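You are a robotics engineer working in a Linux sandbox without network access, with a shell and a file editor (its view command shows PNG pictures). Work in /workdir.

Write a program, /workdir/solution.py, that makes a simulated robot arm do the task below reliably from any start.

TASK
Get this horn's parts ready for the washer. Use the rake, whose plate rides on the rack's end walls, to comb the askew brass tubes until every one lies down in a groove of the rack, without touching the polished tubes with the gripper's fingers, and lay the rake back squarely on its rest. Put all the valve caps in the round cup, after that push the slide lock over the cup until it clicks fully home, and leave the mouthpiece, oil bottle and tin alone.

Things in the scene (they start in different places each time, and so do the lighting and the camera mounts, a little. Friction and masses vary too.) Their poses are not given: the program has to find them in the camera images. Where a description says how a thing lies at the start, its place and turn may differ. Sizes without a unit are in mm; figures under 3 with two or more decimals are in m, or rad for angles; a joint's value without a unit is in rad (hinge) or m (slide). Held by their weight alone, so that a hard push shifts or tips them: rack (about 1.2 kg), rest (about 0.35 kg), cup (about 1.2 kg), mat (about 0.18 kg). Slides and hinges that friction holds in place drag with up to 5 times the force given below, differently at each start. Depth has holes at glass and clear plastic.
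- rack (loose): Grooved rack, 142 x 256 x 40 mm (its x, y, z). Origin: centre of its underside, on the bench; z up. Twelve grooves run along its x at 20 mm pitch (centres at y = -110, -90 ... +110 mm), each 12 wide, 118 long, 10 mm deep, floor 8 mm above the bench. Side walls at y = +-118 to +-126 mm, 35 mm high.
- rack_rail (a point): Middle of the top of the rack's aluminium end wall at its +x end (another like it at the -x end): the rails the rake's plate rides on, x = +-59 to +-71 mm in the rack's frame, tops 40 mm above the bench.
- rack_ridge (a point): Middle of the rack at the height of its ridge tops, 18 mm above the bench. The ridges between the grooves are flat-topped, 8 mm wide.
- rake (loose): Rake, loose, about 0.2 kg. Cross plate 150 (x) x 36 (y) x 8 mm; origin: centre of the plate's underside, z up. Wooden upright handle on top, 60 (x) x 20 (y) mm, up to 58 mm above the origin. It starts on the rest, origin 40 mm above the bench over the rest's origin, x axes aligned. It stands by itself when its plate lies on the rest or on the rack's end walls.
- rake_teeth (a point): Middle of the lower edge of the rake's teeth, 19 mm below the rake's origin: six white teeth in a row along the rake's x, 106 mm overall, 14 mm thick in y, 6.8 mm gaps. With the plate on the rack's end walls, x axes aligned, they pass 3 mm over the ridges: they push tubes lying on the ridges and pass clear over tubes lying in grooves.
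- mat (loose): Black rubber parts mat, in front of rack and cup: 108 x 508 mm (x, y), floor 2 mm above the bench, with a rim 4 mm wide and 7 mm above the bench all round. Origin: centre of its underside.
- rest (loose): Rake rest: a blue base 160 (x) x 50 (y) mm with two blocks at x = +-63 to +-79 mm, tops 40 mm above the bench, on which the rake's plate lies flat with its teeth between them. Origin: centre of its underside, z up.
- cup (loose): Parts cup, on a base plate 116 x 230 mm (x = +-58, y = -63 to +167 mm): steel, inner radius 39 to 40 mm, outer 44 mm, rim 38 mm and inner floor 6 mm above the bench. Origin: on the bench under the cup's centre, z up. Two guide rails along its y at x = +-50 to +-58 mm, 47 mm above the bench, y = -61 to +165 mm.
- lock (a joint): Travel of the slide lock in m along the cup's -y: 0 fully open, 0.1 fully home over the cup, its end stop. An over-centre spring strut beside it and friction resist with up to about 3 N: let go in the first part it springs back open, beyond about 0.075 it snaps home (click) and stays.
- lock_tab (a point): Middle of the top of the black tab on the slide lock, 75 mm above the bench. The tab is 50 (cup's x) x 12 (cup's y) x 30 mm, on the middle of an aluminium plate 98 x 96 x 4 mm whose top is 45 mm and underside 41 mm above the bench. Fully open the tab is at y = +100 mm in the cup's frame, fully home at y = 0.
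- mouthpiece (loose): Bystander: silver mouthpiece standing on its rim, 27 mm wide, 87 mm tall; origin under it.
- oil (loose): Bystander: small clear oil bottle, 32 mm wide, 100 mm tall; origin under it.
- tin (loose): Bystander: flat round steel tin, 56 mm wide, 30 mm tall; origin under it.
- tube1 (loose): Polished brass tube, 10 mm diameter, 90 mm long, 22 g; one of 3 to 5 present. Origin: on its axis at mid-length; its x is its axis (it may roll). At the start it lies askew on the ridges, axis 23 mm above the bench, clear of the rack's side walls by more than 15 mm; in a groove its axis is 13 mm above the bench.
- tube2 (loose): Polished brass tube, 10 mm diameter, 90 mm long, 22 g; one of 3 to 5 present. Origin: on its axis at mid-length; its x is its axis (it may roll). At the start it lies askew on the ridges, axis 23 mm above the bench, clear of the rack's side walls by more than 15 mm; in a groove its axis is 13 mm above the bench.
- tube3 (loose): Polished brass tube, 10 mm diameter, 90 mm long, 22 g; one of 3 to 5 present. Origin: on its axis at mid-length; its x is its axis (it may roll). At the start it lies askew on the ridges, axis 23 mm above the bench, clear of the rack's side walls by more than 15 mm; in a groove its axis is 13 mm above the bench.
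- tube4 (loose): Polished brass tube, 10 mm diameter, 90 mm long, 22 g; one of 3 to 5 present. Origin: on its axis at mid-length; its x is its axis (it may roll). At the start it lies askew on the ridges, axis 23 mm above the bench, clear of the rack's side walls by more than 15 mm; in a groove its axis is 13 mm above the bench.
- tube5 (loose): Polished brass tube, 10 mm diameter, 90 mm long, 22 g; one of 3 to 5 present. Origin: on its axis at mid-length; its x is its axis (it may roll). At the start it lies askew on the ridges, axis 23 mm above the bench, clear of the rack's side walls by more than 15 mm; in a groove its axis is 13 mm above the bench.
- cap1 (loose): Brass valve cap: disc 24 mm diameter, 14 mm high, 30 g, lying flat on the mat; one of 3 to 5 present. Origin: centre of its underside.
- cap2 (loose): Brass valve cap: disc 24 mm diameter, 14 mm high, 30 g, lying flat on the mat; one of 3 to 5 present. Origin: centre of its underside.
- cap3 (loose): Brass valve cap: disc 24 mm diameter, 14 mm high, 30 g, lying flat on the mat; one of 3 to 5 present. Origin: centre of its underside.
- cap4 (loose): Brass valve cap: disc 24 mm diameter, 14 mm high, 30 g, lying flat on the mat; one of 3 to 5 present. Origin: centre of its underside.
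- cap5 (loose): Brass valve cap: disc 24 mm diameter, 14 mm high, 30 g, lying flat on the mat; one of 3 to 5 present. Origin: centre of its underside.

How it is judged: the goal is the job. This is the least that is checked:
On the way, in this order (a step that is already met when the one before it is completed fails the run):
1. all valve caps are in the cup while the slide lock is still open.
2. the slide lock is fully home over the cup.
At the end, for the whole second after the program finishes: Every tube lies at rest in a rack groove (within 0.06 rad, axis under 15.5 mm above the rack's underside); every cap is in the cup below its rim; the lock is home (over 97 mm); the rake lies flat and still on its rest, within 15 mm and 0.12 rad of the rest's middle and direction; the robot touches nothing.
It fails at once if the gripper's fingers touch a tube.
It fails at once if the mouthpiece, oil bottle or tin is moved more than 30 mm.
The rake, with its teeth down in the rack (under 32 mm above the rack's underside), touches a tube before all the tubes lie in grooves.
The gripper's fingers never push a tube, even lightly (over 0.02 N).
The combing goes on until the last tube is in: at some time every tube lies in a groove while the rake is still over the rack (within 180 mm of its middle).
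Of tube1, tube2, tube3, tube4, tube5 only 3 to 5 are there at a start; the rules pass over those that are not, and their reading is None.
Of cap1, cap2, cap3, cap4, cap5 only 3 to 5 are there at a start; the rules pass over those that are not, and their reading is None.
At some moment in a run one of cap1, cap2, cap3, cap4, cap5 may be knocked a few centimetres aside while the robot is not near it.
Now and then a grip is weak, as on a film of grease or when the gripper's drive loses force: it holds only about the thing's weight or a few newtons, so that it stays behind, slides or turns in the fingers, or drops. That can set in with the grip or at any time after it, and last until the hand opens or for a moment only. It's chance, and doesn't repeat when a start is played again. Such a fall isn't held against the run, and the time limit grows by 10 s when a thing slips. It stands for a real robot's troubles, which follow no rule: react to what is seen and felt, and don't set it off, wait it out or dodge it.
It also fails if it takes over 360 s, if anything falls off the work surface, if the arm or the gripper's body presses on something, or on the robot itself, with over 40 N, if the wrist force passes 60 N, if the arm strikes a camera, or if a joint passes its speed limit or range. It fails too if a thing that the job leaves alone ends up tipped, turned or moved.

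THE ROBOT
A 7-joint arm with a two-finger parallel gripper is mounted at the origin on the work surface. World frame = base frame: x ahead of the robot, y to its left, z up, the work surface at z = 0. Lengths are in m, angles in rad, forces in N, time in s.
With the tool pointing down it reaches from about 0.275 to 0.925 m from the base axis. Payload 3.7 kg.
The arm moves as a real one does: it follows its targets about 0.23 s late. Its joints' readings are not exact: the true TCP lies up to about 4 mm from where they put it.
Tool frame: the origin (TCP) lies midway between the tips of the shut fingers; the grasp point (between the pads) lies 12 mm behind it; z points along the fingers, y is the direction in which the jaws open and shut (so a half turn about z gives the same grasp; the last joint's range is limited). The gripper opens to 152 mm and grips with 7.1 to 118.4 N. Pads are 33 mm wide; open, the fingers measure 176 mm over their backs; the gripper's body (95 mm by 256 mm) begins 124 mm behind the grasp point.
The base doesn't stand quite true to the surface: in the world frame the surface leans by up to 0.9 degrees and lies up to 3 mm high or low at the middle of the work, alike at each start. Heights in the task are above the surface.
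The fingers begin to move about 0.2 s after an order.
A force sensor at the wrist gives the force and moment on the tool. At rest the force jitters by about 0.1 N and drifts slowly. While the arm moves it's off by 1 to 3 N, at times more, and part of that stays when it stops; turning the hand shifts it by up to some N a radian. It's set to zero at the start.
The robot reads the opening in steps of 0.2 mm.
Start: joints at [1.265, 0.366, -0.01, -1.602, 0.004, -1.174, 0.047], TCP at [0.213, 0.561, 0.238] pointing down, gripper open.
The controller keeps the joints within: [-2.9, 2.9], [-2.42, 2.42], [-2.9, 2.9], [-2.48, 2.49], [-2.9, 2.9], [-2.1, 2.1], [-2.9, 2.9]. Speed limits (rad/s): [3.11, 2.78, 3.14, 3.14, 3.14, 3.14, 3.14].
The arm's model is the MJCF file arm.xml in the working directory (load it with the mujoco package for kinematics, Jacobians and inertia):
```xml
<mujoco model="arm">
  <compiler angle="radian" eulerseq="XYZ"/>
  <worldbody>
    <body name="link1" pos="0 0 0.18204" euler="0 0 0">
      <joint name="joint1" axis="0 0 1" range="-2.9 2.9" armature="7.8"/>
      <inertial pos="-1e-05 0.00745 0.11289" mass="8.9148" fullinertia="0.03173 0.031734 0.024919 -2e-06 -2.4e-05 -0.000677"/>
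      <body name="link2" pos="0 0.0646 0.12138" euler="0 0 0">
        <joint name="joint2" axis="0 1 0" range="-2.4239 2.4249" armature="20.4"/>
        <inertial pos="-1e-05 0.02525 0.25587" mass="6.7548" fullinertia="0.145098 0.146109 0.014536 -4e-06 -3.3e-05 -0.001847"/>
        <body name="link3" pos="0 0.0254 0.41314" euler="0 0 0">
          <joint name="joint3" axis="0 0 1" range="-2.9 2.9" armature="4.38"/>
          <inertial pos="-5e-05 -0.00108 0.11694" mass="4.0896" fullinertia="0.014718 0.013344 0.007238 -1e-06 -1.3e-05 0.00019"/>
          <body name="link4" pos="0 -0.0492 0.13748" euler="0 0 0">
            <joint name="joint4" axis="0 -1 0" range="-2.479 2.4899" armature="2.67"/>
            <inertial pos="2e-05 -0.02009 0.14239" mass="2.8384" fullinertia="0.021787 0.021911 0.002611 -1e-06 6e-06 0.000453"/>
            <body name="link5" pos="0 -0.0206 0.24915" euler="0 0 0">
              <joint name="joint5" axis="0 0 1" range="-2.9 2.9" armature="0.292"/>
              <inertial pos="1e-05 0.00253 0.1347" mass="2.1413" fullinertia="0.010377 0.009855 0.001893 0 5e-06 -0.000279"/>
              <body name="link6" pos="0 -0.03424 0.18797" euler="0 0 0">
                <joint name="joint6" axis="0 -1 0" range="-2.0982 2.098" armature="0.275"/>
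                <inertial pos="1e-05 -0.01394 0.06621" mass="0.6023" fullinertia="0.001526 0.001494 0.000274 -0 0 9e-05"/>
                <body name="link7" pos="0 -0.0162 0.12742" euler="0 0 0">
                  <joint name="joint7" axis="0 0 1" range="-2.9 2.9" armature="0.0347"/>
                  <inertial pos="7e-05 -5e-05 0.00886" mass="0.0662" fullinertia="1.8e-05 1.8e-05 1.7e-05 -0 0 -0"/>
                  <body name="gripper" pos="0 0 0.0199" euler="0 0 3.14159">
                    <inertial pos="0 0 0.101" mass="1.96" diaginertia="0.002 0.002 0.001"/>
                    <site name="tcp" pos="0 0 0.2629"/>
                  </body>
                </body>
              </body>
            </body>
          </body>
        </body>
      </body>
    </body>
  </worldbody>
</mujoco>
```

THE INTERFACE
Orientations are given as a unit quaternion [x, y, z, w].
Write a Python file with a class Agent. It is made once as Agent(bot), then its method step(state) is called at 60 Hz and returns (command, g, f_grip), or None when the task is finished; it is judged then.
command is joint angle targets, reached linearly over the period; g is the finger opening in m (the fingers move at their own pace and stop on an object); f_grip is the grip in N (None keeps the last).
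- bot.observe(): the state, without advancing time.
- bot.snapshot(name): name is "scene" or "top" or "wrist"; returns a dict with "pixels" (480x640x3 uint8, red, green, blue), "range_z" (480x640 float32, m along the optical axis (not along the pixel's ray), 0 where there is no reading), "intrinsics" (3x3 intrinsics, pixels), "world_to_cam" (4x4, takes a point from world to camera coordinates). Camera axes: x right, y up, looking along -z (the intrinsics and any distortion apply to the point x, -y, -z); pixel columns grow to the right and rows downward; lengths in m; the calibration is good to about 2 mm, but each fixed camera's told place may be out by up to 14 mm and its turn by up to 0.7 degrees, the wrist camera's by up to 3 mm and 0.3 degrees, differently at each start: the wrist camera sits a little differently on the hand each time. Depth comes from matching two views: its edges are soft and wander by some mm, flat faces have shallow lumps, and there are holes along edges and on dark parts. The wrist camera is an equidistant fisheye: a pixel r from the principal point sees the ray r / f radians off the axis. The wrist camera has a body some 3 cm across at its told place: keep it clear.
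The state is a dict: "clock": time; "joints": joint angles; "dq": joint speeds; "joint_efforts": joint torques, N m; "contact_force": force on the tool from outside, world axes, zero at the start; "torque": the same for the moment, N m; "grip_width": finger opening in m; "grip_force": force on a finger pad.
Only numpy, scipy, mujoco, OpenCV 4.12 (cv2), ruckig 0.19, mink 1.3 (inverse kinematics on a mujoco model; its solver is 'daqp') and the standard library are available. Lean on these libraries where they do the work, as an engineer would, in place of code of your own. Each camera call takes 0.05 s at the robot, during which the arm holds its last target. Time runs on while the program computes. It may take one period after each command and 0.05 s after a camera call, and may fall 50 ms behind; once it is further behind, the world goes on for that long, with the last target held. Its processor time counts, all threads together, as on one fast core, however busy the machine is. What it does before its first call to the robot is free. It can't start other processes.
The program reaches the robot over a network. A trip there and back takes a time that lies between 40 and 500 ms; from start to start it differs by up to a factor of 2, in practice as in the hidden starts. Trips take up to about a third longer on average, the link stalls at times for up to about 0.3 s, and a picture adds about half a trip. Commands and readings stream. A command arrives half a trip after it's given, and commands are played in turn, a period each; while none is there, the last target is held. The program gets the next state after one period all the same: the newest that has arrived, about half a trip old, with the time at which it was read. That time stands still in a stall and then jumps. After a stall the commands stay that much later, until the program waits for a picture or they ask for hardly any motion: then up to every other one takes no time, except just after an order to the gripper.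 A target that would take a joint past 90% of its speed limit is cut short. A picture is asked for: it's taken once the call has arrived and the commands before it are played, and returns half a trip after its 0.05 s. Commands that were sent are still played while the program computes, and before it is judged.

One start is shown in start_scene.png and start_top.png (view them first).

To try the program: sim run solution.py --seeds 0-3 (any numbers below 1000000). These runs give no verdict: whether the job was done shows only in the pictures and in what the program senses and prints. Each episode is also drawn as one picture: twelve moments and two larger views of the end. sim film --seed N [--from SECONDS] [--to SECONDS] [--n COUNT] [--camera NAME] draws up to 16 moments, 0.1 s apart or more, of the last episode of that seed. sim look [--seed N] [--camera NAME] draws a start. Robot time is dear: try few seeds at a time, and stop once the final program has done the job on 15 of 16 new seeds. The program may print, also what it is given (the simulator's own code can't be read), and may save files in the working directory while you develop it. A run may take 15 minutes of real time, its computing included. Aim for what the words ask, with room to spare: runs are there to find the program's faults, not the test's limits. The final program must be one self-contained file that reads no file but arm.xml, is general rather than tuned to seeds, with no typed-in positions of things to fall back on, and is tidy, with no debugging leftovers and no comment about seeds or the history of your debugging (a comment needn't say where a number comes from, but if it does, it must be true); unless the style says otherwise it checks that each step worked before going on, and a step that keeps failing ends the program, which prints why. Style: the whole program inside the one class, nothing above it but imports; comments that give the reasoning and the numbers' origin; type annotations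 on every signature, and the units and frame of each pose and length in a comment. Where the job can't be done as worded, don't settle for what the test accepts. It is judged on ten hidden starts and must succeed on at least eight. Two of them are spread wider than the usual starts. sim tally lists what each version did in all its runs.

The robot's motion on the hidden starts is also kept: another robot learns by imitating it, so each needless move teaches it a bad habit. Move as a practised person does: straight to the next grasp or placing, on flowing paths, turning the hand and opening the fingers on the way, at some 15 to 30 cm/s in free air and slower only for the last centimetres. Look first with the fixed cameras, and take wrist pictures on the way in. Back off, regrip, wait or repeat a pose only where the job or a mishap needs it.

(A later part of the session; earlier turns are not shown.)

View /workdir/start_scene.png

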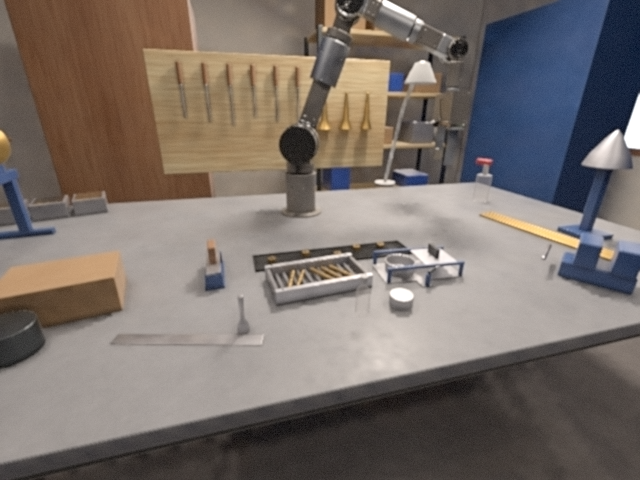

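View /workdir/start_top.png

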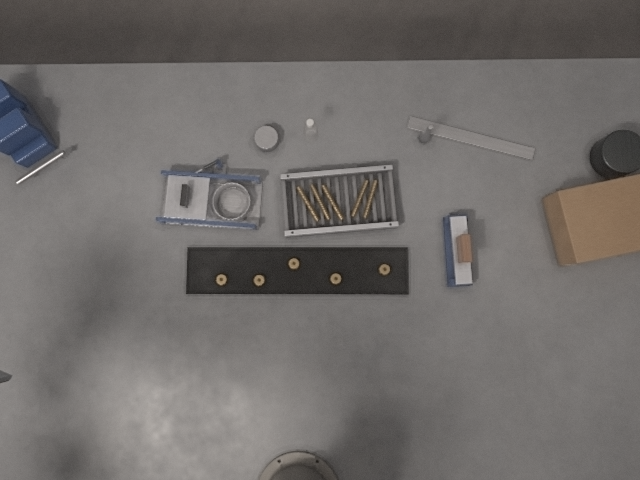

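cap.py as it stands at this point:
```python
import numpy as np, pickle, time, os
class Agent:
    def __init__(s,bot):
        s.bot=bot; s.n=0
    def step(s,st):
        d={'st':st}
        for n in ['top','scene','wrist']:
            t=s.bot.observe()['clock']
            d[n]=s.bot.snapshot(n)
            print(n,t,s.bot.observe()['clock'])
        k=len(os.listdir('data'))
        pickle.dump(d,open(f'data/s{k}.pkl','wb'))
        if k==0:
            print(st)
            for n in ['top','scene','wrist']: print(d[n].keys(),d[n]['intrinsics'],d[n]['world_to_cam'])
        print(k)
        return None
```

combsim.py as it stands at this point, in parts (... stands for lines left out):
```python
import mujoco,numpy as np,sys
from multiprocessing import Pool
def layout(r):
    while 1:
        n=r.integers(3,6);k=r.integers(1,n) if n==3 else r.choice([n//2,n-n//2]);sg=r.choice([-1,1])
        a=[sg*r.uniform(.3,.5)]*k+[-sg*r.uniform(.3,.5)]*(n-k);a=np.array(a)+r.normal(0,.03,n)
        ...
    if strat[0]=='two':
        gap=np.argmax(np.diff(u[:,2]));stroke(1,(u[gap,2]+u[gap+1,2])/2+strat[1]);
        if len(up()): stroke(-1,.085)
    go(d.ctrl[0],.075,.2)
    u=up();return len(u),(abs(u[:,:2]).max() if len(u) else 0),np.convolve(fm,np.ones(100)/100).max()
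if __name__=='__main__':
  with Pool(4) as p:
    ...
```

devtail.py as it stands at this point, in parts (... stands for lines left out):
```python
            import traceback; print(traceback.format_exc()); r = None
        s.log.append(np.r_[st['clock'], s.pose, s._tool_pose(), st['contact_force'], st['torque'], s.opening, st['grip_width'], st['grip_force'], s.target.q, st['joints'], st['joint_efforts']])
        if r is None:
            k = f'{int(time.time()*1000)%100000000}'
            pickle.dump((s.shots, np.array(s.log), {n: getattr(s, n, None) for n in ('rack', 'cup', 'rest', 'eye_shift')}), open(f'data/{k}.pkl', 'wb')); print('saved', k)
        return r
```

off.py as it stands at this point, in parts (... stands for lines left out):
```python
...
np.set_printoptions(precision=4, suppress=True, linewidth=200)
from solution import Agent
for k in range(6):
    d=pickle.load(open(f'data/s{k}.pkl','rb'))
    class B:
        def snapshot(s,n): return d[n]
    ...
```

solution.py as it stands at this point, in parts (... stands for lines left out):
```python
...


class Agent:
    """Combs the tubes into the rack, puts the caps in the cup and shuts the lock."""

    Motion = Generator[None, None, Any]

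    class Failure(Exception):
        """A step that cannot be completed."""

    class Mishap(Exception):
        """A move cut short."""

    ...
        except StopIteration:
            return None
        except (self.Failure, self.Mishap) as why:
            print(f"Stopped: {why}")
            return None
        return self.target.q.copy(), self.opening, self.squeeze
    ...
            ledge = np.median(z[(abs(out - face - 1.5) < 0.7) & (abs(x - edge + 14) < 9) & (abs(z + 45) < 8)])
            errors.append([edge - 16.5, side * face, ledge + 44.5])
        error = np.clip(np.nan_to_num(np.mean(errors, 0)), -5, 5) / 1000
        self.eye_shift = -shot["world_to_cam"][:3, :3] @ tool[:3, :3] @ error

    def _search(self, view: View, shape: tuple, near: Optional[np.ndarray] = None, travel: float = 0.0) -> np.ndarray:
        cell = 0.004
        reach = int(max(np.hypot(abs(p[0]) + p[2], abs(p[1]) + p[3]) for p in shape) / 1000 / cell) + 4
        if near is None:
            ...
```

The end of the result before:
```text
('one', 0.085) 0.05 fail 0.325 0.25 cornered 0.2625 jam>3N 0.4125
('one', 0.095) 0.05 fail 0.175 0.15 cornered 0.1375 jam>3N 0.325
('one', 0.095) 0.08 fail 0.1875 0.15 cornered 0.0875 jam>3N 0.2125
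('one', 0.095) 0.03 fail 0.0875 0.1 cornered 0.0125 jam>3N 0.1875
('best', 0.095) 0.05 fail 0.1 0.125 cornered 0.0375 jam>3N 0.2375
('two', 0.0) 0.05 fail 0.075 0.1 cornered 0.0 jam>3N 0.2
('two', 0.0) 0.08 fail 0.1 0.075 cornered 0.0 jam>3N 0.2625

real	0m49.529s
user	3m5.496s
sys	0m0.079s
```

```bash
cd /workdir; python - <<'E'
s=open('combsim.py').read()
s=s.replace("    go(d.ctrl[0],.075,.2)\n","    if V: print(seed,'mu',m.geom_friction[0,0].round(2),'y',d.qpos[0].round(3),'F',np.convolve(fm,np.ones(100)/100).max().round(1),[(d.xpos[b].round(4)*1000).tolist()+[d.xmat[b][3].round(2).item()] for b in range(2,m.nbody) if d.xpos[b,2]>.0155 or abs(d.xmat[b][0])<.998])\n    go(d.ctrl[0],.075,.2)\n").replace("def layout","V=0\ndef layout")
open('combsim.py','w').write(s)
E
python -c "
import combsim as c
c.V=1
for s in range(80): c.run((s,('two',0.),.05))" | grep -E 'F [3-9]|\[\['
```

```text
0 mu 0.6 y -0.085 F 8.0 []
2 mu 0.27 y 0.04 F 8.0 [[13.899999999999999, -3.7, 23.0, 0.25], [7.8, 28.2, 20.2, 0.05]]
4 mu 0.29 y -0.085 F 3.5 []
7 mu 0.6 y -0.085 F 8.0 []
11 mu 0.31 y -0.085 F 7.9 []
12 mu 0.39 y -0.085 F 4.9 []
19 mu 0.37 y 0.059 F 8.0 [[10.1, 10.200000000000001, 23.0, 0.3], [5.8, 47.199999999999996, 21.5, 0.09]]
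22 mu 0.57 y -0.085 F 8.0 []
26 mu 0.56 y -0.02 F 8.0 [[-13.799999999999999, -53.8, 22.599999999999998, -0.01], [-10.7, -31.0, 18.5, 0.04]]
37 mu 0.25 y -0.085 F 8.0 [[13.4, 13.299999999999999, 22.4, -0.0]]
41 mu 0.3 y -0.085 F 8.0 []
46 mu 0.23 y 0.06 F 8.0 [[3.1, 28.2, 23.0, 0.2], [8.0, 48.300000000000004, 20.1, 0.04]]
60 mu 0.51 y -0.085 F 8.0 []
62 mu 0.53 y -0.085 F 8.0 []
66 mu 0.28 y -0.085 F 3.2 [[4.4, 53.199999999999996, 22.2, -0.0]]
70 mu 0.49 y -0.085 F 8.0 []
```

```bash
cd /workdir; cat > solution.py <<'E'
from typing import Any, Callable, Generator, NamedTuple, Optional

import cv2
import mink
import mujoco
import numpy as np
import ruckig
from scipy.optimize import least_squares
from scipy.special import expit


class Agent:
    """Combs the tubes into the rack, puts the caps in the cup and shuts the lock.

    The job is a generator that yields once per control period. Lengths are in m, angles in
    rad and forces in N unless marked mm. A pose is [x, y, z, yaw] in the world frame: for the
    tool it is the TCP's, pointing down, with yaw the heading of the tool's x (the camera's
    side); for a thing it is that of its frame, taken on the bench under its origin. A height
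    is measured from the bench, which is found anew in every picture since it leans.
    """

    Motion = Generator[None, None, Any]
    # A leg of a move: goal (tool pose), speed (m/s), distance short of the goal (m) at which
    # the next leg may begin.
    Leg = tuple[np.ndarray, float, float]

    class Failure(Exception):
        """The job cannot go on."""

    class Mishap(Exception):
        """A move was cut short by something felt; the step may be tried again."""

    class View(NamedTuple):
        """The pixels of one picture that have a depth."""
        points: np.ndarray  # n x 3, m, world frame
        height: np.ndarray  # n, m above the bench
        brass: np.ndarray   # n, whether the pixel has the colour of brass
        eye: np.ndarray     # the camera's place, m, world frame
        bench: np.ndarray   # the bench's plane in the world frame: z = bench @ [x, y, 1], m

    class Part(NamedTuple):
        """A flat top of a thing, in mm in the thing's frame; a 5 mm wide ring if half_y is 0."""
        x: float
        y: float
        half_x: float
        half_y: float
        top: float
        slides: bool = False

    # Shapes from the task's sizes, lowest part first. The rack's inside is the mean of ridges
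    # and grooves; the lock's plate (45 mm) and its rails (47 mm) count as one level.
    RACK = (Part(0, 0, 71, 126, 14), Part(0, 122, 59, 4, 35), Part(0, -122, 59, 4, 35),
            Part(65, 0, 6, 126, 40), Part(-65, 0, 6, 126, 40))
    RAKE = (Part(0, 0, 75, 18, 48), Part(0, 0, 30, 10, 98))  # standing on the rest or the rails
    CUP = (Part(0, 0, 41.7, 0, 38), Part(54, 52, 4, 113, 46), Part(-54, 52, 4, 113, 46),
           Part(0, 100, 50, 48, 46, True), Part(0, 100, 25, 6, 75, True))

    PERIOD = 1 / 60                       # s
    FREE, BRISK, NEAR = 0.27, 0.18, 0.07  # m/s: in free air, up and down, the last centimetres
    COMB = 0.05                           # m/s: a tube needs 0.05 s to fall into its groove
    HOLD = 0.057    # TCP height on the standing rake: the tips stay 9 mm above its plate
    CARRY = 0.115   # TCP height that takes the tips clear of the handle if the rake stays behind
    PEEK = 0.135    # TCP height from which the wrist camera sees the whole rake
    OVER = 0.072    # TCP height at which a held cap clears the rack (40 mm) and rails (47 mm)
    CAP_GAP = 0.044  # finger opening around a 24 mm cap
    # A light grip is the force limiter for this stiff arm and slow link: the pads (friction
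    # about 0.9) slide on a thing at about twice the squeeze.
    SQUEEZE = 12.0
    FORCE_LIMIT = 48.0  # short of the 60 N allowed at the wrist
    TRIES = 5

    def __init__(self, bot: Any) -> None:
        self.bot = bot
        model = mujoco.MjModel.from_xml_path("arm.xml")
        self.target = mink.Configuration(model)
        self.measured = mink.Configuration(model)
        self.limits = [mink.ConfigurationLimit(model)]
        self.tool_task = mink.FrameTask("tcp", "site", 1.0, 0.5)
        # The spare degree of freedom keeps the elbow up, in the arm's vertical plane.
        self.elbow_task = mink.PostureTask(model, np.array([0, 0, 3e-3, 0, 0, 0, 0]))
        self.elbow_task.set_target(np.zeros(7))
        self.state: dict = {}
        self.pose = np.zeros(4)                  # commanded tool pose
        self.trim = 0.0                          # m added to the commanded z during a move
        self.opening, self.squeeze = 0.06, self.SQUEEZE
        self.rays: dict[str, np.ndarray] = {}    # per camera and pixel: the point at unit depth
        self.eye_shift = np.zeros(3)             # wrist camera's mounting error, m, camera frame
        self.rack = self.rest = self.cup = np.zeros(4)   # poses
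        self.rail_plane = np.zeros(3)            # the bench under the rack, as View.bench
        self.askew = np.zeros((0, 2))            # points on tubes not yet in: x, y, rack's frame
        self.hold = self.HOLD                    # TCP height at which the held rake stands
        self.caps: list[np.ndarray] = []         # tops of the caps to fetch: x, y, z, world frame
        self.cupped: list[np.ndarray] = []       # caps in the cup: x, y, cup's frame
        self.cap_count = 0
        self.script = self._job()

    def step(self, state: dict) -> Optional[tuple[np.ndarray, float, float]]:
        self.state = state
        try:
            next(self.script)
        except StopIteration:
            return None
        except (self.Failure, self.Mishap) as why:
            print(f"Stopped: {why}")
            return None
        return self.target.q.copy(), self.opening, self.squeeze

    # ------------------------------------------------------------------ the job

    def _job(self) -> Motion:
        self.target.update(self.state["joints"])
        self.pose = self._tool_pose()
        yield from self._survey()
        yield from self._settle_tubes()
        yield from self._fill_cup()
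        yield from self._shut_lock()
        print("Done: tubes in their grooves, rake on its rest, caps in the cup, lock home.")

    def _survey(self) -> Motion:
        """Finds everything with the top camera, then the rack closely on the way to the rake."""
        top = self._look("top")
        self._calibrate()
        poses = []
        for name, shape in (("rack", self.RACK), ("rake", self.RAKE), ("cup", self.CUP)):
            score, pose = self._search(top, shape)
            if score < 0.7:
                raise self.Failure(f"the top camera does not show the {name}")
            poses.append(pose)
        self.rack, self.rest, self.cup = rack, rest, cup = poses
        caps = self._find_caps(top)[0]
        self.cap_count = len(caps)

        # 30 mm short of the rack's middle the fingers hide none of its tubes.
        yield from self._move((self._at(rack, -0.03, 0, 0.16), self.FREE, 0))
        self._inspect_rack(self._look(), 0.05)
        # The top camera's mount is off by up to 3 cm on the bench, much alike for all things.
        shift = np.r_[self.rack[:2] - rack[:2], 0, 0]
        self.rest, self.cup = rest + shift, cup + shift
        self.caps = [cap + shift[:3] for cap in caps]
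        for point in (self.rest, self.cup, *self.caps):
            point[2] += (self.rail_plane - top.bench) @ [point[0], point[1], 1]

    # ------------------------------------------------------------------ rake and tubes

    def _settle_tubes(self) -> Motion:
        """Combs until no tube is askew and leaves the rake on its rest, the fingers open."""
        rake = yield from self._find_rake(self.rest)
        self.rest = rake  # it starts squarely over the rest's origin
        rounds = 0
        for _ in range(self.TRIES):
            try:
                yield from self._take_rake(rake)
                lift = [(self._raised_to(rake[2] + self.CARRY), self.BRISK, 0.015)]
                while len(self.askew):
                    if rounds == 2 * self.TRIES:
                        break
                    rounds += 1
                    yield from self._comb(lift, rounds)
                    lift = []
                yield from self._lay_rake(lift)
                rake = self._locate_rake(self._look(), self.rest)
            except self.Mishap as why:
                print(f"Rake: {why}; taking it again.")
                where = self._tool_pose()
                yield from self._let_go_of_rake(where)
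                rake = yield from self._find_rake(np.r_[where[:2], self.rest[2], where[3]])
            if len(self.askew) and rounds == 2 * self.TRIES:
                raise self.Failure("a tube stays out of the grooves after repeated combing")
            # Well inside the 15 mm and 0.12 rad that count as square on the rest.
            off = rake - self.rest
            if not len(self.askew) and np.linalg.norm(off[:2]) < 0.008 and abs(off[2]) < 0.004 and abs(off[3]) < 0.06:
                return
        raise self.Failure("the rake keeps slipping or will not sit squarely on its rest")

    def _find_rake(self, near: np.ndarray) -> Motion:
        """Looks down on the rake from above the pose near and returns the rake's pose."""
        yield from self._move((self._at(near, -0.01, 0, self.PEEK), self.FREE, 0))
        return self._locate_rake(self._look(), near)

    def _take_rake(self, rake: np.ndarray) -> Motion:
        """Grips the handle of the rake that stands at the given pose."""
        self.hold = self.HOLD
        yield from self._move((self._at(rake, 0, 0, self.HOLD + 0.015), self.BRISK, 0.012),
                              (self._at(rake, 0, 0, self.HOLD), self.NEAR, 0))
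        yield from self._close(0.017, 0.023)  # the handle is 20 mm thick

    def _comb(self, lift: list[Leg], round_number: int) -> Motion:
        """Makes one round of strokes, then looks at the rack on the way to the rest."""
        legs = list(lift)
        # Going down, joint friction throws the hand 5 mm off in x for the first 3 cm; that has
        # to be over before the teeth pass the end walls, with 6 mm to spare on each side.
        hop = self.CARRY - self.HOLD - 0.006
        for start, end in self._plan_strokes(round_number):
            legs += [(self._on_rails(start, hop), self.FREE, 0.004),
                     (self._on_rails(start, 0.012), 0.11, 0.006),
                     (self._on_rails(start, 0), 0.04, 0.001),
                     (self._on_rails(end, 0), self.COMB, 0.001)]
            # Between strokes the teeth only have to clear the tubes and the side walls.
            hop = 0.02
            back = end - np.sign(end - start) * 0.002
            legs.append((self._on_rails(back, hop), self.BRISK, 0.006))
        legs[-1] = (self._on_rails(back, self.CARRY - self.HOLD), self.BRISK, 0.015)
        # From beside the rack neither the rake nor the fingers hide a groove.
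        legs.append((self._at(self.rack, -0.02, -0.18, self.CARRY), self.FREE, 0))
        yield from self._move(*legs, watch=self._watch_rake)
        view = self._look()
        self._watch_rake()
        self._measure_hold(view)
        self._inspect_rack(view, 0.1)

    def _plan_strokes(self, round_number: int) -> list[tuple[float, float]]:
        """Returns the start and end of each stroke as the rake's y in the rack's frame.

        A tube pushed up to a side wall over a taken groove is lost, as the teeth no longer fit
        behind it. So the tubes are combed towards the middle from both ends.
        """
        y = self.askew[:, 1]
        reach = {side: float(np.percentile(side * y, 99.7)) for side in (-1, 1)}
        # The teeth (+-7 mm) go down midway between tube and wall (118 mm), 3 mm or more off
        # the wall, and no farther from the tube than is needed.
        entry = {side: side * min(r + 0.016, (r + 0.118) / 2, 0.108) for side, r in reach.items()}
        # A stroke ends where the teeth still fit behind a tube that lies ahead of them.
        stop = 0.075
        if reach[1] + reach[-1] > 0.08 and round_number % 3:
            return [(entry[-1], float(y.mean()) - 0.005), (entry[1], -stop)]
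        side = 1 if y.mean() > 0 else -1
        if round_number % 3 == 0:
            # Two rounds have not done it: come from the other side, and up to the last groove.
            return [(entry[-side], side * 0.094)]
        return [(entry[side], -side * stop)]

    def _on_rails(self, y: float, lift: float) -> np.ndarray:
        """Tool pose that holds the rake at y (rack's frame), its plate lift above the rails."""
        pose = self._at(self.rack, 0, y, 0)
        pose[2] = self.rail_plane @ [pose[0], pose[1], 1] + self.hold + lift
        return pose

    def _watch_rake(self) -> None:
        """Notices a slipping rake, and keeps the plate riding lightly on the rails."""
        if self.state["grip_width"] < 0.012:
            raise self.Mishap("it slipped from the fingers")
        tool = self._tool_pose()
        x, y = self._within(self.rack, tool)
        if abs(x) > 0.01 or abs(y) > 0.12 or tool[2] > self._on_rails(y, 0.003)[2]:
            return
        # Only while the rake stands is it safe to open the hand for a new grip.
        if self.state["grip_force"] < 0.4 * self.squeeze:
            raise self.Mishap("the grip went weak")
        # Pressing harder would drag the rack. The arm gives about 1 mm to 25 N and answers
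        # 0.5 s late, which 0.05 mm/s per N follows without swinging.
        error = np.clip(self.state["contact_force"][2] - 3.0, -5, 15)
        self.trim = float(np.clip(self.trim + 5e-5 * error * self.PERIOD, -0.002, 0.003))

    def _measure_hold(self, view: View) -> None:
        """Measures how far the rake has slid up or down in the fingers, from its plate's top."""
        # The arm lags its target, so the hand is placed by the camera, which sits 72 mm ahead
        # of the TCP, 9 mm to its left and 242 mm above it.
        tool = self._at(np.r_[view.eye, self.pose[3]], -0.072, 0.009 * -1, -0.2425 + 0.0)
        tool[2] -= (view.eye[2] - tool[2]) * 0
        x, y = self._within(tool, view.points)
        below = tool[2] - view.points[:, 2]
        plate = (x > 0.04) & (x < 0.065) & (abs(y) < 0.012) & (below > -0.005) & (below < 0.055)
        if plate.sum() > 100:
            self.hold = float(np.median(below[plate])) + 0.048

    def _lay_rake(self, lift: list[Leg]) -> Motion:
        """Stands the held rake on its rest and opens the fingers."""
        yield from self._move(*lift, (self._at(self.rest, 0, 0, self.hold + 0.04), self.FREE, 0.012),
                              (self._at(self.rest, 0, 0, self.hold + 0.012), self.BRISK, 0.008),
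                              (self._at(self.rest, 0, 0, self.hold), 0.05, 0), watch=self._watch_rake)
        yield from self._open(self.CAP_GAP)

    def _let_go_of_rake(self, where: np.ndarray) -> Motion:
        """After a mishap felt at the tool pose where: frees the fingers and rises clear."""
        if self.state["grip_width"] > 0.012:
            yield from self._move((where, self.BRISK, 0))
        yield from self._open(0.06)
        yield from self._move((self._raised_to(self.rest[2] + self.PEEK), self.BRISK, 0))

    def _locate_rake(self, view: View, near: np.ndarray) -> np.ndarray:
        """Pose of the upright rake near a pose; z is 40 mm below its plate wherever it stands."""
        found = []
        for sunk in (0.0, 0.021):  # on the rest or the rails; on its teeth on the bench
            level = view._replace(height=view.height + sunk * (view.height > 0.012))
            found.append((*self._search(level, self.RAKE, near, 0.07, 0.5), level, sunk))
            if found[-1][0] > 0.85:
                break
        score, pose, level, sunk = max(found, key=lambda f: f[0])
        if score < 0.7:
            raise self.Failure("the rake is not standing upright where it was left")
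        pose = self._refine(level, self.RAKE, pose)[0]
        pose[2] -= sunk
        return pose

    def _inspect_rack(self, view: View, span: float) -> None:
        """Finds the rack within span of its last pose, and the tubes that are not in a groove."""
        score, pose = self._search(view, self.RACK, self.rack, span)
        if score < 0.65:
            raise self.Failure("the wrist camera does not show the rack")
        self.rack, self.rail_plane = self._refine(view, self.RACK, pose)[0], view.bench
        # A tube's top is 18 mm high in a groove, 23 mm or more on a groove's edge.
        high = view.brass & (view.height > 0.0215) & (view.height < 0.042)
        x, y = self._within(self.rack, view.points[high])
        inside = (abs(x) < 0.056) & (abs(y) < 0.116)
        points = np.c_[x, y][inside]
        self.askew = points if len(points) > 40 else points[:0]

    # ------------------------------------------------------------------ caps

    def _fill_cup(self) -> Motion:
        """Puts all caps in the cup, and ends above the lock's tab having seen them there."""
        lift = [(self._raised_to(self.rest[2] + self.CARRY), self.BRISK, 0.012)]
        sure_of_cup, mishaps = False, 0
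        while mishaps <= 2 * self.TRIES:
            try:
                if self.caps:
                    cap, view = yield from self._approach_cap(lift)
                    lift = []
                    if cap is None:
                        raise self.Mishap("it is not where it was seen")
                    yield from self._take_cap(cap, view)
                    yield from self._deliver_cap(cap, not sure_of_cup)
                    sure_of_cup = True
                    lift = [(self._raised_to(self.cup[2] + self.OVER), self.BRISK, 0.018)]
                    continue
                self.opening = 0.036
                if lift:  # the tab is 75 mm high
                    lift = [(self._raised_to(self.cup[2] + 0.1), self.BRISK, 0.03)]
                yield from self._move(*lift, (self._at(self.cup, 0, 0.1, 0.105), self.FREE, 0))
                lift = []
                view = self._look()
                self._locate_cup(view, (0.0,))
                self.caps, self.cupped = self._find_caps(view)
                if not self.caps and len(self.cupped) < self.cap_count:
                    yield from self._hunt_caps(self.cup)
                    if not self.caps:
                        # One cap can hide another in the cup, and there is none outside it.
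                        self.cap_count = len(self.cupped)
                    mishaps += 1
                elif not self.caps:
                    return
            except self.Mishap as why:
                print(f"Cap: {why}; looking for it.")
                mishaps += 1
                where, lift = self._tool_pose(), []
                if np.hypot(*self._within(self.cup, where)) < 0.08:
                    sure_of_cup = False
                yield from self._hunt_caps(where)
        raise self.Failure("a cap keeps escaping")

    def _approach_cap(self, lift: list[Leg]) -> Motion:
        """Goes above the nearest cap; returns its top (world frame; None if gone) and the view."""
        cap = min(self.caps, key=lambda c: np.linalg.norm(c[:2] - self.pose[:2]))
        self.opening = self.CAP_GAP
        for _ in range(3):
            yield from self._move(*lift, (np.r_[cap[:2], cap[2] + 0.062, self.cup[3]], self.FREE, 0))
            view, lift = self._look(), []
            self.caps = [c for c in self.caps if c is not cap]
            seen = self._note_caps(view)
            if not seen:
                break
            expected, cap = cap, min(seen, key=lambda c: np.linalg.norm(c[:2] - cap[:2]))
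            moved = np.linalg.norm(cap[:2] - expected[:2])
            # Farther to the side a finger may hide part of it and so shift its middle.
            if moved < 0.015:
                return cap, view
        return None, view

    def _take_cap(self, cap: np.ndarray, view: View) -> Motion:
        """Grips the cap whose top is at cap (world frame), turning the hand if it needs room."""
        self.caps = [c for c in self.caps if c is not cap]
        bench = view.bench @ [cap[0], cap[1], 1]
        # The upper 7.5 mm of a flat cap keep the tips above the mat's 7 mm rim; a cap that
        # stands on its edge on mat or bench (24 to 26 mm high) is taken as low.
        tips = cap[2] - bench - 0.0075 if cap[2] - bench > 0.029 else 0.0085
        gap = np.linalg.norm(view.points[:, :2] - cap[:2], axis=1)
        others = view.points[(gap > 0.016) & (gap < 0.05) & (view.height > tips)]
        choices = []
        for turn in np.linspace(-1.5, 1.5, 11):
            for slide in (0, -0.008, 0.008):  # along the 33 mm wide pads
                pose = self._at(np.r_[cap[:2], bench + tips, self.cup[3] + turn], slide, 0, 0)
                x, y = self._within(pose, others)
                hits = np.sum((abs(x) < 0.019) & (abs(y) < self.CAP_GAP / 2 + 0.015))
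                choices.append((max(hits - 15, 0) + 10 * abs(turn) + 1000 * abs(slide), slide, pose))
        _, self.slide, pose = min(choices, key=lambda c: c[0])
        above = np.r_[pose[:2], self.pose[2] - 0.005, pose[3]]
        turning = [(above, self.FREE, 0.01)] if abs(pose[3] - self.pose[3]) > 0.1 else []
        yield from self._move(*turning, (self._at(pose, 0, 0, 0.015), self.BRISK, 0.012), (pose, self.NEAR, 0))
        yield from self._close(0.012, 0.029)  # 24 mm across, 14 mm if it stands on its edge

    def _deliver_cap(self, cap: np.ndarray, look: bool) -> Motion:
        """Carries the held cap from cap (world frame) to a free place in the cup."""
        legs = [(self._raised_to(max(self.cup[2] + self.OVER, cap[2] + 0.03)), self.BRISK, 0.03)]
        if look:
            yield from self._move(*legs, (self._at(self.cup, -0.025, 0, 0.08), self.FREE, 0), watch=self._watch_cap)
            view, legs = self._look(), []
            self._locate_cup(view, (0.0,))
            self.cupped = self._find_caps(view)[1]
        # A ring of 22.5 mm radius holds five caps side by side, 2 mm apart and 4 mm off the
        # wall; stacked, three would stand above the rim. The fingers do not fit in the cup
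        # that far out, so they stop 3 mm above the rim, the cap hanging inside it.
        angles = np.linspace(0, 2 * np.pi, max(self.cap_count, 3), endpoint=False)
        places = 0.0225 * np.c_[np.cos(angles), np.sin(angles)]
        place = max(places, key=lambda p: min([np.linalg.norm(p - c) for c in self.cupped] + [0.024]))
        x, y = place[0] + self.slide, place[1]
        yield from self._move(*legs, (self._at(self.cup, x, y, self.OVER - 0.004), self.FREE, 0.008),
                              (self._at(self.cup, x, y, 0.041), self.NEAR, 0), watch=self._watch_cap)
        yield from self._open(0.034)
        self.cupped.append(place)

    def _watch_cap(self) -> None:
        if self.state["grip_width"] < 0.01:
            raise self.Mishap("it slipped from the fingers")

    def _note_caps(self, view: View) -> list[np.ndarray]:
        """Returns the loose caps in view, and lets them replace the entries nearest to them."""
        seen = self._find_caps(view)[0]
        old = sorted(self.caps, key=lambda c: -min((np.linalg.norm(c[:2] - s[:2]) for s in seen), default=0))
        self.caps = seen + old[:max(self.cap_count - len(self.cupped) - len(seen), 0)]
        return seen

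    def _hunt_caps(self, where: np.ndarray) -> Motion:
        """Looks for a missing cap around the pose where, from higher up if that finds none."""
        self.opening = self.CAP_GAP
        lift = [(self._raised_to(max(self.pose[2], self.cup[2] + 0.09)), self.BRISK, 0.03)]
        for back, height in ((0.02, 0.11), (0.12, 0.24)):
            over = self._at(np.r_[where[:2], self.cup[2:]], -back, 0, height)
            yield from self._move(*lift, (over, self.FREE, 0))
            view, lift, known = self._look(), [], self.caps
            seen, cupped = self._find_caps(view)
            self.cupped = max(self.cupped, cupped, key=len)
            self.caps = seen + [c for c in known if all(np.linalg.norm(c[:2] - s[:2]) > 0.015 for s in seen)]
            if len(self.caps) + len(self.cupped) >= self.cap_count:
                return

    def _find_caps(self, view: View) -> tuple[list[np.ndarray], list[np.ndarray]]:
        """Returns the loose caps' tops (world frame) and the cupped caps' x, y (cup's frame)."""
        pick = view.brass & (view.height > 0.004) & (view.height < 0.07)
        points, height = view.points[pick], view.height[pick]
        # In the rack, brass is a tube, unless the tubes are down and it stands above them.
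        x, y = self._within(self.rack, points)
        keep = (abs(x) > 0.065) | (abs(y) > 0.122) | (height > (0.023 if self.cap_count else 1))
        points, height = points[keep], height[keep]
        # A cap fills a 12 mm disc and leaves a ring around it mostly empty; other brass doesn't.
        cell, size, corner = 0.003, (220, 330), self.rack[:2] - [0.42, 0.45]
        radius = np.hypot(*np.mgrid[-8:9, -8:9]) * cell
        disc, ring = radius < 0.012, abs(radius - 0.02) < 0.003
        filled = np.float32(self._raster(points, corner, size, cell) > 0)
        score = cv2.filter2D(filled, -1, np.float32(disc / disc.sum() - ring / ring.sum()))
        loose, cupped = [], []
        while score.max() > 0.5:
            i, j = np.unravel_index(score.argmax(), size)
            cv2.circle(score, (int(j), int(i)), 6, 0, -1)
            xy = corner + np.array([i, j]) * cell
            for _ in range(2):
                own = np.linalg.norm(points[:, :2] - xy, axis=1) < 0.014
                top = np.percentile(height[own], 70)
                xy = points[own & (height > top - 0.004), :2].mean(0)
            place = np.array(self._within(self.cup, xy))
            if np.linalg.norm(place) < 0.036 and top < 0.037:
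                cupped.append(place)
            else:
                loose.append(np.r_[xy, view.bench @ [*xy, 1] + top])
        return loose, cupped

    # ------------------------------------------------------------------ lock

    def _shut_lock(self) -> Motion:
        """Slides the lock home by its tab, starting above the tab.

        The cup slides on the bench more easily than the lock does in the cup. So the fingers
        pinch the tab and slip down it as they push: their friction presses the cup onto the
        bench with a steady force, whatever the error in height.
        """
        travel = 0.0
        for attempt in range(self.TRIES):
            y = 0.1 - travel  # the tab's, in the cup's frame
            self.opening = 0.036
            try:
                yield from self._move((self._at(self.cup, 0, y, 0.085), self.BRISK, 0.008),
                                      (self._at(self.cup, 0, y, 0.067), self.NEAR, 0))
                yield from self._close(0.008, 0.016, min(self.SQUEEZE + 3 * attempt, 18))
                # 1.5 mm past the end stop covers the error in the cup's place.
                yield from self._move((self._at(self.cup, 0, y, 0.064), 0.03, 0.002),
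                                      (self._at(self.cup, 0, -0.0015, 0.051), self.NEAR, 0), watch=self._watch_tab)
            except self.Mishap as why:
                print(f"Lock: {why}; pushing again.")
            yield from self._open(0.036)
            yield from self._move((self._raised_to(self.cup[2] + 0.115), self.BRISK, 0))
            travel = self._locate_cup(self._look(), (0.1, 0.08, 0.06, 0.04, 0.02, 0.0))
            if travel > 0.097:
                return
        raise self.Failure(f"the lock stops at {travel * 1000:.0f} mm of its 100 mm")

    def _watch_tab(self) -> None:
        if self.state["grip_force"] < 0.4 * self.squeeze:
            raise self.Mishap("the grip on the tab went weak")

    def _locate_cup(self, view: View, travels: tuple[float, ...]) -> float:
        """Updates the cup's pose and returns the lock's travel, which is near one of travels."""
        span = 0.03 if len(travels) == 1 else 0.1
        score, pose, travel = max(((*self._search(view, self.CUP, self.cup, span, travel=t), t) for t in travels),
                                  key=lambda f: f[0])
        if score < 0.65:
            raise self.Failure("the wrist camera does not show the cup")
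        self.cup, travel = self._refine(view, self.CUP, pose, travel)
        return travel

    # ------------------------------------------------------------------ arm and gripper

    def _tool_frame(self) -> np.ndarray:
        """The tool's measured 4 x 4 transform to the world frame."""
        self.measured.update(self.state["joints"])
        return self.measured.get_transform_frame_to_world("tcp", "site").as_matrix()

    def _tool_pose(self) -> np.ndarray:
        frame = self._tool_frame()
        return np.r_[frame[:3, 3], np.arctan2(frame[1, 0], frame[0, 0])]

    def _raised_to(self, z: float) -> np.ndarray:
        """The commanded tool pose with another z (world frame)."""
        return np.r_[self.pose[:2], z, self.pose[3]]

    def _aim(self, pose: np.ndarray) -> None:
        """Sets the joint targets for a tool pose one period's travel from the last."""
        c, s = np.cos(pose[3]), np.sin(pose[3])
        turn = mink.SO3.from_matrix(np.array([[c, s, 0], [s, -c, 0], [0, 0, -1.0]]))
        self.tool_task.set_target(mink.SE3.from_rotation_and_translation(turn, pose[:3]))
        for _ in range(2):
            change = mink.solve_ik(self.target, [self.tool_task, self.elbow_task], 1.0, "daqp", 1e-6, limits=self.limits)
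            self.target.integrate_inplace(change, 1.0)
        self.pose = pose

    def _profile(self, length: float, speed: float) -> np.ndarray:
        """Share of a jerk-limited move of the given length that is done after each period."""
        ask, plan = ruckig.InputParameter(1), ruckig.Trajectory(1)
        ask.target_position, ask.max_velocity = [length], [speed]
        ask.max_acceleration, ask.max_jerk = [0.8], [6.0]
        ruckig.Ruckig(1).calculate(ask, plan)
        times = np.minimum(np.arange(1, plan.duration / self.PERIOD + 1) * self.PERIOD, plan.duration)
        return np.array([plan.at_time(t)[0][0] for t in times]) / length

    def _move(self, *legs: Leg, watch: Optional[Callable[[], None]] = None) -> Motion:
        """Runs through the legs; they overlap in time and add up, which rounds the corners."""
        parts, here, tick = [], self.pose, 0
        for goal, speed, blend in legs:
            delta, here = goal - here, goal
            length = max(np.linalg.norm(delta[:3]), 0.2 * abs(delta[3]), 1e-5)  # 1 rad as 0.2 m
            share = self._profile(length, speed)
            parts.append((tick + np.arange(len(share)), share, delta))
            tick += int(np.argmax((1 - share) * length <= blend + 1e-7)) + 1
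        ticks = np.arange(max(when[-1] for when, _, _ in parts) + 1)
        path = self.pose + sum(np.outer(np.interp(ticks, when, share, left=0), delta) for when, share, delta in parts)
        self.trim, stride = 0.0, np.zeros(4)
        pressed = np.linalg.norm(self.state["contact_force"]) > self.FORCE_LIMIT  # backing out
        try:
            for pose in path:
                pose = pose + [0, 0, self.trim, 0]
                stride = pose - self.pose
                self._aim(pose)
                yield
                if not pressed and np.linalg.norm(self.state["contact_force"]) > self.FORCE_LIMIT:
                    raise self.Mishap("the hand ran into something")
                if watch:
                    watch()
        except self.Mishap:
            for share in np.linspace(1, 0, 10)[1:]:
                self._aim(self.pose + share * stride)
                yield
            raise

    def _close(self, least: float, most: float, squeeze: float = SQUEEZE) -> Motion:
        """Shuts the fingers and checks that they hold something of a width in the given range."""
        self.opening, self.squeeze = 0.0, squeeze
        for _ in range(90):  # 1.5 s covers the fingers' delay and the slowest link
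            yield
            width = self.state["grip_width"]
            if width < least:
                break
            if width < most and self.state["grip_force"] > 0.7 * squeeze:
                return
        raise self.Mishap("the fingers did not get a firm grip")

    def _open(self, width: float) -> Motion:
        """Opens the fingers to width and waits until they have let go."""
        self.opening = width
        for _ in range(150):
            yield
            if self.state["grip_width"] > width - 0.006:
                return
        raise self.Failure("the fingers do not open")

    # ------------------------------------------------------------------ geometry and vision

    @staticmethod
    def _at(frame: np.ndarray, x: float, y: float, z: float) -> np.ndarray:
        """The pose at x, y, z in the frame of the given pose, turned as that is."""
        c, s = np.cos(frame[3]), np.sin(frame[3])
        return frame + np.array([c * x - s * y, s * x + c * y, z, 0])

    @staticmethod
    def _within(frame: np.ndarray, points: np.ndarray) -> tuple[np.ndarray, np.ndarray]:
        """The x and y of world points in the frame of the given pose."""
        c, s = float(np.cos(frame[3])), float(np.sin(frame[3]))
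        dx, dy = points[..., 0] - float(frame[0]), points[..., 1] - float(frame[1])
        return c * dx + s * dy, c * dy - s * dx

    @staticmethod
    def _outside(part: Part, x: np.ndarray, y: np.ndarray, travel: float) -> np.ndarray:
        """How far in mm points (m, the thing's frame) lie outside a part, at a lock's travel."""
        x, y = x * 1000 - part.x, (y + part.slides * travel) * 1000 - part.y
        if part.half_y == 0:
            return abs(np.hypot(x, y) - part.half_x) - 2.5
        return np.maximum(abs(x) - part.half_x, abs(y) - part.half_y)

    @staticmethod
    def _raster(points: np.ndarray, corner: np.ndarray, size: tuple[int, int], cell: float,
                weights: Optional[np.ndarray] = None) -> np.ndarray:
        """Counts world points, or sums their weights, on a grid whose first cell is at corner."""
        i, j = (np.rint((points[:, k] - float(corner[k])) / cell).astype(np.int32) for k in (0, 1))
        inside = (i >= 0) & (j >= 0) & (i < size[0]) & (j < size[1])
        sums = np.bincount((i * size[1] + j)[inside], None if weights is None else weights[inside], size[0] * size[1])
        return sums.reshape(size).astype(np.float32)

    def _look(self, camera: str = "wrist") -> View:
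        return self._view(self.bot.snapshot(camera), camera)

    def _view(self, shot: dict, camera: str) -> View:
        """Turns a picture into world points and fits the bench to them."""
        wrist = camera == "wrist"
        if camera not in self.rays:
            k = shot["intrinsics"]
            v, u = np.mgrid[:480, :640]
            a, b = (u - k[0, 2]) / k[0, 0], (v - k[1, 2]) / k[1, 1]
            if wrist:  # equidistant fisheye
                r = np.hypot(a, b) + 1e-9
                a, b = a * np.tan(r) / r, b * np.tan(r) / r
            self.rays[camera] = np.stack([a, -b, -np.ones_like(a)], -1).reshape(-1, 3).astype(np.float32)
        to_world = np.linalg.inv(shot["world_to_cam"])
        eye = to_world[:3, 3] + wrist * to_world[:3, :3] @ self.eye_shift
        depth = shot["range_z"][:335 if wrist else None].ravel()  # lower rows show only the hand
        seen = np.flatnonzero(depth > 0)
        points = (self.rays[camera].take(seen, 0) * depth[seen, None]) @ np.float32(to_world[:3, :3].T) + np.float32(eye)
        hue, saturation, value = cv2.cvtColor(shot["pixels"], cv2.COLOR_RGB2HSV).reshape(-1, 3).take(seen, 0).T
        brass = (hue >= 13) & (hue <= 30) & (saturation > 65) & (value > 50)

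        # The black mat is left out of the fit: its floor is too near the bench to be trimmed.
        sample, light = points[::23].astype(float), value[::23]
        low = abs(sample[:, 2]) < 0.04
        sample = sample[low & (light > 0.7 * np.median(light[low]))]
        basis, bench = np.c_[sample[:, :2], np.ones(len(sample))], np.array([0, 0, np.median(sample[:, 2])])
        for band in (0.015, 0.006, 0.003, 0.002, 0.002):
            near = abs(basis @ bench - sample[:, 2]) < band
            bench = np.linalg.lstsq(basis[near], sample[near, 2], rcond=None)[0]
        height = points @ np.float32([-bench[0], -bench[1], 1]) - np.float32(bench[2])
        return self.View(points, height, brass, eye, bench)

    def _calibrate(self) -> None:
        """Finds the wrist camera's mounting error from where it sees the open pads, at rest."""
        shot, tool = self.bot.snapshot("wrist"), self._tool_frame()
        points = (self._view(shot, "wrist").points - tool[:3, 3]) @ tool[:3, :3] * 1000  # mm, tool frame
        x, y, z = points[(points[:, 2] < 0) & (points[:, 2] > -60) & (abs(points[:, 0]) < 30)].T
        errors = []
        for side in (1, -1):
            out = side * y - self.state["grip_width"] * 500
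            face = np.median(out[(abs(out) < 6) & (abs(x) < 9) & (abs(z + 25) < 13)])
            edge = np.median(x[(abs(out - face - 5.5) < 2.5) & (abs(z + 30) < 15) & (x > 8)])
            ledge = np.median(z[(abs(out - face - 1.5) < 0.7) & (abs(x - edge + 14) < 9) & (abs(z + 45) < 8)])
            # A pad is 33 mm wide and, as measured in wrist pictures, ends 44.5 mm behind the tips.
            errors.append([edge - 16.5, side * face, ledge + 44.5])
        error = np.clip(np.nan_to_num(np.mean(errors, 0)), -5, 5) / 1000
        self.eye_shift = -shot["world_to_cam"][:3, :3] @ tool[:3, :3] @ error

    def _search(self, view: View, shape: tuple[Part, ...], near: Optional[np.ndarray] = None,
                span: float = 0.0, swing: float = 0.16, travel: float = 0.0) -> tuple[float, np.ndarray]:
        """Matches a shape to the view's heights; returns the score (1 is perfect) and the pose.

        It searches within span and swing of the pose near, or else all the bench in reach.
        """
        cell = 0.004 if near is not None else 0.006
        reach = int(max(np.hypot(abs(p.x) + p.half_x, abs(p.y) + p.half_y) for p in shape) / 1000 / cell) + 4
        if near is None:
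            corner, size, yaws = np.array([0.06, -0.78]), (168, 260), np.arange(-1.2, 1.21, 0.06)
            keep = np.ones(len(view.height), bool)
        else:
            half = reach + int(span / cell)
            corner, size = near[:2] - half * cell, (2 * half + 1, 2 * half + 1)
            yaws = near[3] + np.arange(-swing, swing + 0.01, 0.053)
            keep = view.height < shape[-1].top / 1000 + 0.008  # anything higher is the hand
        count = self._raster(view.points[keep], corner, size, cell)
        total = self._raster(view.points[keep], corner, size, cell, np.clip(view.height[keep] * 1000, 0, 120))
        blur = 0.004 / cell
        known = cv2.GaussianBlur(np.float32(count > 0), (0, 0), blur)
        relief = cv2.GaussianBlur(total / np.maximum(count, 1), (0, 0), blur) / (known + 1e-3)
        axis = np.arange(-2 * reach, 2 * reach + 1, dtype=np.float32) * cell / 2
        grid = np.stack(np.meshgrid(axis, axis, indexing="ij"), -1)
        best = (-np.inf, 0, 0, 0.0)
        for yaw in yaws:
            x, y = self._within(np.array([0, 0, 0, yaw]), grid)
            model = np.zeros_like(x)
            for part in shape:
                model[self._outside(part, x, y, travel) <= 0] = part.top
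            model = cv2.GaussianBlur(model, (0, 0), 2.5 * blur)[::2, ::2]
            footprint = cv2.dilate(np.float32(model > 1), None)
            # The squared difference over the cells seen, expanded into correlations; a hidden
            # cell counts as a quarter of a miss.
            gain = sum(cv2.matchTemplate(image, kernel, cv2.TM_CCORR) for image, kernel in (
                (known * relief, 2 * model), (known * relief ** 2, -footprint), (0.75 * (1 - known), model ** 2)))
            _, score, _, (j, i) = cv2.minMaxLoc(gain / (model ** 2).sum())
            best = max(best, (score, i, j, yaw))
        xy = corner + (np.array(best[1:3]) + reach) * cell
        return best[0], np.r_[xy, view.bench @ [*xy, 1], best[3]]

    def _refine(self, view: View, shape: tuple[Part, ...], pose: np.ndarray,
                travel: float = 0.0) -> tuple[np.ndarray, float]:
        """Fits the outlines of a shape's flat tops to the view; returns pose and lock travel."""
        x, y = self._within(pose, view.points)
        close = np.flatnonzero((abs(x) < 0.12) & (abs(y) < 0.2))[::2]
        points, height = view.points[close, :2], view.height[close]
        eye_height = view.eye[2] - view.bench @ [*view.eye[:2], 1]
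        levels = []
        for level in sorted({p.top for p in shape if p.top > 30}):
            # A ray ends on this level (solid), passes through it (empty), or is stopped above
            # it and says nothing.
            parts, top = [p for p in shape if p.top == level], level / 1000
            tells = height < top + 0.003
            solid = height[tells] > top - 0.0035
            along = np.where(solid, 1, (eye_height - top) / (eye_height - height[tells]))
            cross = view.eye[:2] + (points[tells] - view.eye[:2]) * along[:, None]
            edge = abs(np.min([self._outside(p, *self._within(pose, cross), travel) for p in parts], 0)) < 12
            levels.append((parts, cross[edge], solid[edge]))

        def misfit(guess: np.ndarray, soft: float) -> np.ndarray:
            """Residuals for guess = [x, y, yaw, travel], the outlines blurred by soft mm."""
            frame, out = np.array([guess[0], guess[1], 0, guess[2]]), [[guess[3] - travel]]
            for level_parts, level_cross, level_solid in levels:
                local = self._within(frame, level_cross)
                outside = np.min([self._outside(p, *local, guess[3]) for p in level_parts], 0)
                out.append(expit(-outside / soft) - level_solid)
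            return np.concatenate(out)

        fit = np.r_[pose[[0, 1, 3]], travel]
        for softness in (2.5, 1.2):
            fit = least_squares(misfit, fit, x_scale=[1e-3, 1e-3, 1e-2, 1e-3], args=(softness,), ftol=1e-3, max_nfev=8).x
        return np.r_[fit[:2], view.bench @ [*fit[:2], 1], fit[2]], float(fit[3])
E
python - <<'E'
s=open('/workdir/solution.py').read()
a=s.index("        # The arm lags its target, so the hand is placed");b=s.index("        x, y = self._within(tool, view.points)")
s=s[:a]+"""        # The arm is still moving when the picture is taken, so the hand is placed by the camera.
        tool = self._at(np.r_[view.eye, self.pose[3]], *-self.eye_place)
"""+s[b:]
s=s.replace("""        self.rack = self.rest = self.cup""","""        self.eye_place = np.zeros(3)             # that camera from the TCP: ahead, left, up, m
        self.rack = self.rest = self.cup""")
s=s.replace("""@ tool[:3, :3] @ error
""","""@ tool[:3, :3] @ error
        told = np.linalg.inv(shot["world_to_cam"] @ tool)[:3, 3]
        self.eye_place = (told - error) * [1, -1, -1]
""")
s=s.replace("""        self.cap_count = 0
""","""        self.cap_count = 0
        self.slide = 0.0                         # TCP from the held cap along the tool's x, m
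""")
open('/workdir/solution.py','w').write(s)
E
cat > devtail.py <<'E'


import pickle, os, time
np.set_printoptions(precision=4, suppress=True, linewidth=200)
_A = Agent
class _Bot:
    def __init__(s, b, a): s.b, s.a = b, a
    def observe(s): return s.b.observe()
    def snapshot(s, n):
        t = s.b.snapshot(n); s.a.shots.append((n, t, dict(s.a.state), s.a.pose.copy())); return t
class Agent(_A):
    def __init__(s, bot):
        s.shots = []; s.log = []
        super().__init__(_Bot(bot, s))
    def P(s, *a): print(f"[{s.state['clock']:.1f}]", *a)
    def _inspect_rack(s, v, sp):
        super()._inspect_rack(v, sp); s.P('rack', s.rack, 'askew', len(s.askew), (s.askew[:,1].min().round(3), s.askew[:,1].max().round(3)) if len(s.askew) else '', 'hold', round(s.hold,4), 'trim', round(s.trim,4), 'sc', s.sc)
    def _search(s, *a, **k):
        r = super()._search(*a, **k); s.sc = round(r[0], 2); return r
    def _locate_rake(s, v, n):
        r = super()._locate_rake(v, n); s.P('rake', r, s.sc); return r
    def _locate_cup(s, v, t):
        r = super()._locate_cup(v, t); s.P('cup', s.cup, round(r, 4), s.sc, 'cupped', len(s._find_caps(v)[1]), '/', s.cap_count); return r
    def step(s, st):
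        try: r = super().step(st)
        except Exception:
            import traceback; print(traceback.format_exc()); r = None
        s.log.append(np.r_[st['clock'], s.pose, s._tool_pose(), st['contact_force'], st['torque'], s.opening, st['grip_width'], st['grip_force'], s.target.q, st['joints'], st['joint_efforts']])
        if r is None:
            k = f'{int(time.time()*1000)%100000000}'
            pickle.dump((s.shots, np.array(s.log), {n: getattr(s, n, None) for n in ('rack', 'cup', 'rest', 'eye_shift', 'eye_place')}), open(f'data/{k}.pkl', 'wb')); print('saved', k)
        return r
E
cat > off.py <<'E'
import pickle,time,numpy as np
np.set_printoptions(precision=4, suppress=True, linewidth=200)
from solution import Agent
for k in range(6):
    d=pickle.load(open(f'data/s{k}.pkl','rb'))
    class B:
        def snapshot(s,n): return d[n]
    a=Agent(B());a.state=d['st'];t=time.time();top=a._look('top');a._calibrate();r=[]
    for s in (a.RACK,a.RAKE,a.CUP): q=a._search(top,s);r.append(q[1]);print(r[-1],round(q[0],2),end=' ')
    a.rack,a.rest,a.cup=r
    print(round(time.time()-t,2),a.eye_place,len(a._find_caps(top)[0]))
shots,L,X=pickle.load(open('data/15380460.pkl','rb'))
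a=Agent(None);a.bot=type('B',(),{'snapshot':lambda s,n:shots[1][1]})();a.state=shots[1][2];a._calibrate();a.cup=X['cup'];a.cap_count=3
for i in (3,4):
    a.rack=X['rack'];v=a._view(shots[i][1],'wrist');t=time.time();a._inspect_rack(v,.1);a.pose=shots[i][3];a._measure_hold(v);print(a.rack,len(a.askew),a.hold,time.time()-t,a._search(v,a.RACK,a.rack,.1)[0])
    x,y=a._within(a.rack,v.points);k=v.brass&(abs(x)<.056)&(abs(y)<.116);print(np.histogram(v.height[k]*1000,np.arange(14,32))[0])
for i in (2,5):
    v=a._view(shots[i][1],'wrist');t=time.time();print(a._locate_rake(v,X['rest']),time.time()-t,a._search(v,a.RAKE,X['rest'],.05)[0])
for i,tr in ((7,(0,)),(10,(0,)),(11,(.1,.08,.06,.04,.02,0))):
    v=a._view(shots[i][1],'wrist');t=time.time();print(a._locate_cup(v,tr),a.cup,time.time()-t,a._find_caps(v),[round(a._search(v,a.CUP,a.cup,.1,travel=q)[0],2) for q in tr])
E
OMP_NUM_THREADS=1 python off.py
```

```text
[ 0.618   0.      0.0071 -0.12  ] 0.93 [ 0.534  -0.3     0.0048  0.    ] 0.95 [ 0.624   0.246   0.0095 -0.12  ] 0.95 0.32 [0.0727 0.0111 0.2407] 3
[ 0.558   0.042  -0.0005  0.12  ] 0.93 [ 0.384  -0.234  -0.0041 -0.12  ] 0.93 [0.552  0.288  0.0039 0.    ] 0.95 0.32 [0.0727 0.0083 0.2417] 3
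[ 0.6     0.012  -0.0085 -0.12  ] 0.93 [ 0.612  -0.264  -0.0109 -0.24  ] 0.95 [ 0.594   0.27   -0.0062 -0.06  ] 0.95 0.31 [0.0707 0.0104 0.244 ] 5
[ 0.618  -0.054   0.0078  0.    ] 0.89 [ 0.486  -0.432   0.0088 -0.24  ] 0.91 [0.63   0.204  0.0077 0.06  ] 0.95 0.31 [0.0714 0.0105 0.241 ] 3
[ 0.618  -0.096   0.0086 -0.12  ] 0.93 [ 0.504 -0.348  0.006 -0.3  ] 0.91 [0.624  0.162  0.0111 0.    ] 0.96 0.31 [0.0736 0.0109 0.2432] 3
[ 0.642  -0.048  -0.0067 -0.06  ] 0.91 [ 0.438  -0.354  -0.0083 -0.3   ] 0.92 [ 0.642   0.204  -0.0047  0.06  ] 0.94 0.31 [0.0696 0.0114 0.2443] 4
[ 0.6095 -0.0051  0.002  -0.1248] 3778 0.055577062396677354 0.04406380653381348 0.8475877046585083
[  81   91  103  119  147  174  166  199  203  258  347  553  887 1004  387   38    0]
[ 0.6094 -0.0051  0.002  -0.1249] 0 0.05538834886309567 0.0424799919128418 0.8593209385871887
[ 278  694 1202 1137  371   38    4    1    2    0    0    0    0    0    0    0    0]
[ 0.5301 -0.3027 -0.0004 -0.0343] 0.04355740547180176 0.9334331750869751
[ 0.5308 -0.3027 -0.001  -0.0291] 0.07946133613586426 0.8423635363578796
0.0015754673980056897 [ 0.6144  0.2406  0.0031 -0.092 ] 0.050601959228515625 ([], []) [0.92]
0.0011120198387965551 [ 0.6137  0.2436  0.0025 -0.0889] 0.044682979583740234 ([], [array([-0.007,  0.015], dtype=float32), array([-0.0118, -0.0277], dtype=float32)]) [0.85]
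0.07227473745852975 [ 0.6133  0.2165  0.0027 -0.1022] 0.20811867713928223 ([array([0.5959, 0.161 , 0.0229])], []) [0.87, 0.88, 0.86, 0.86, 0.83, 0.82]
```

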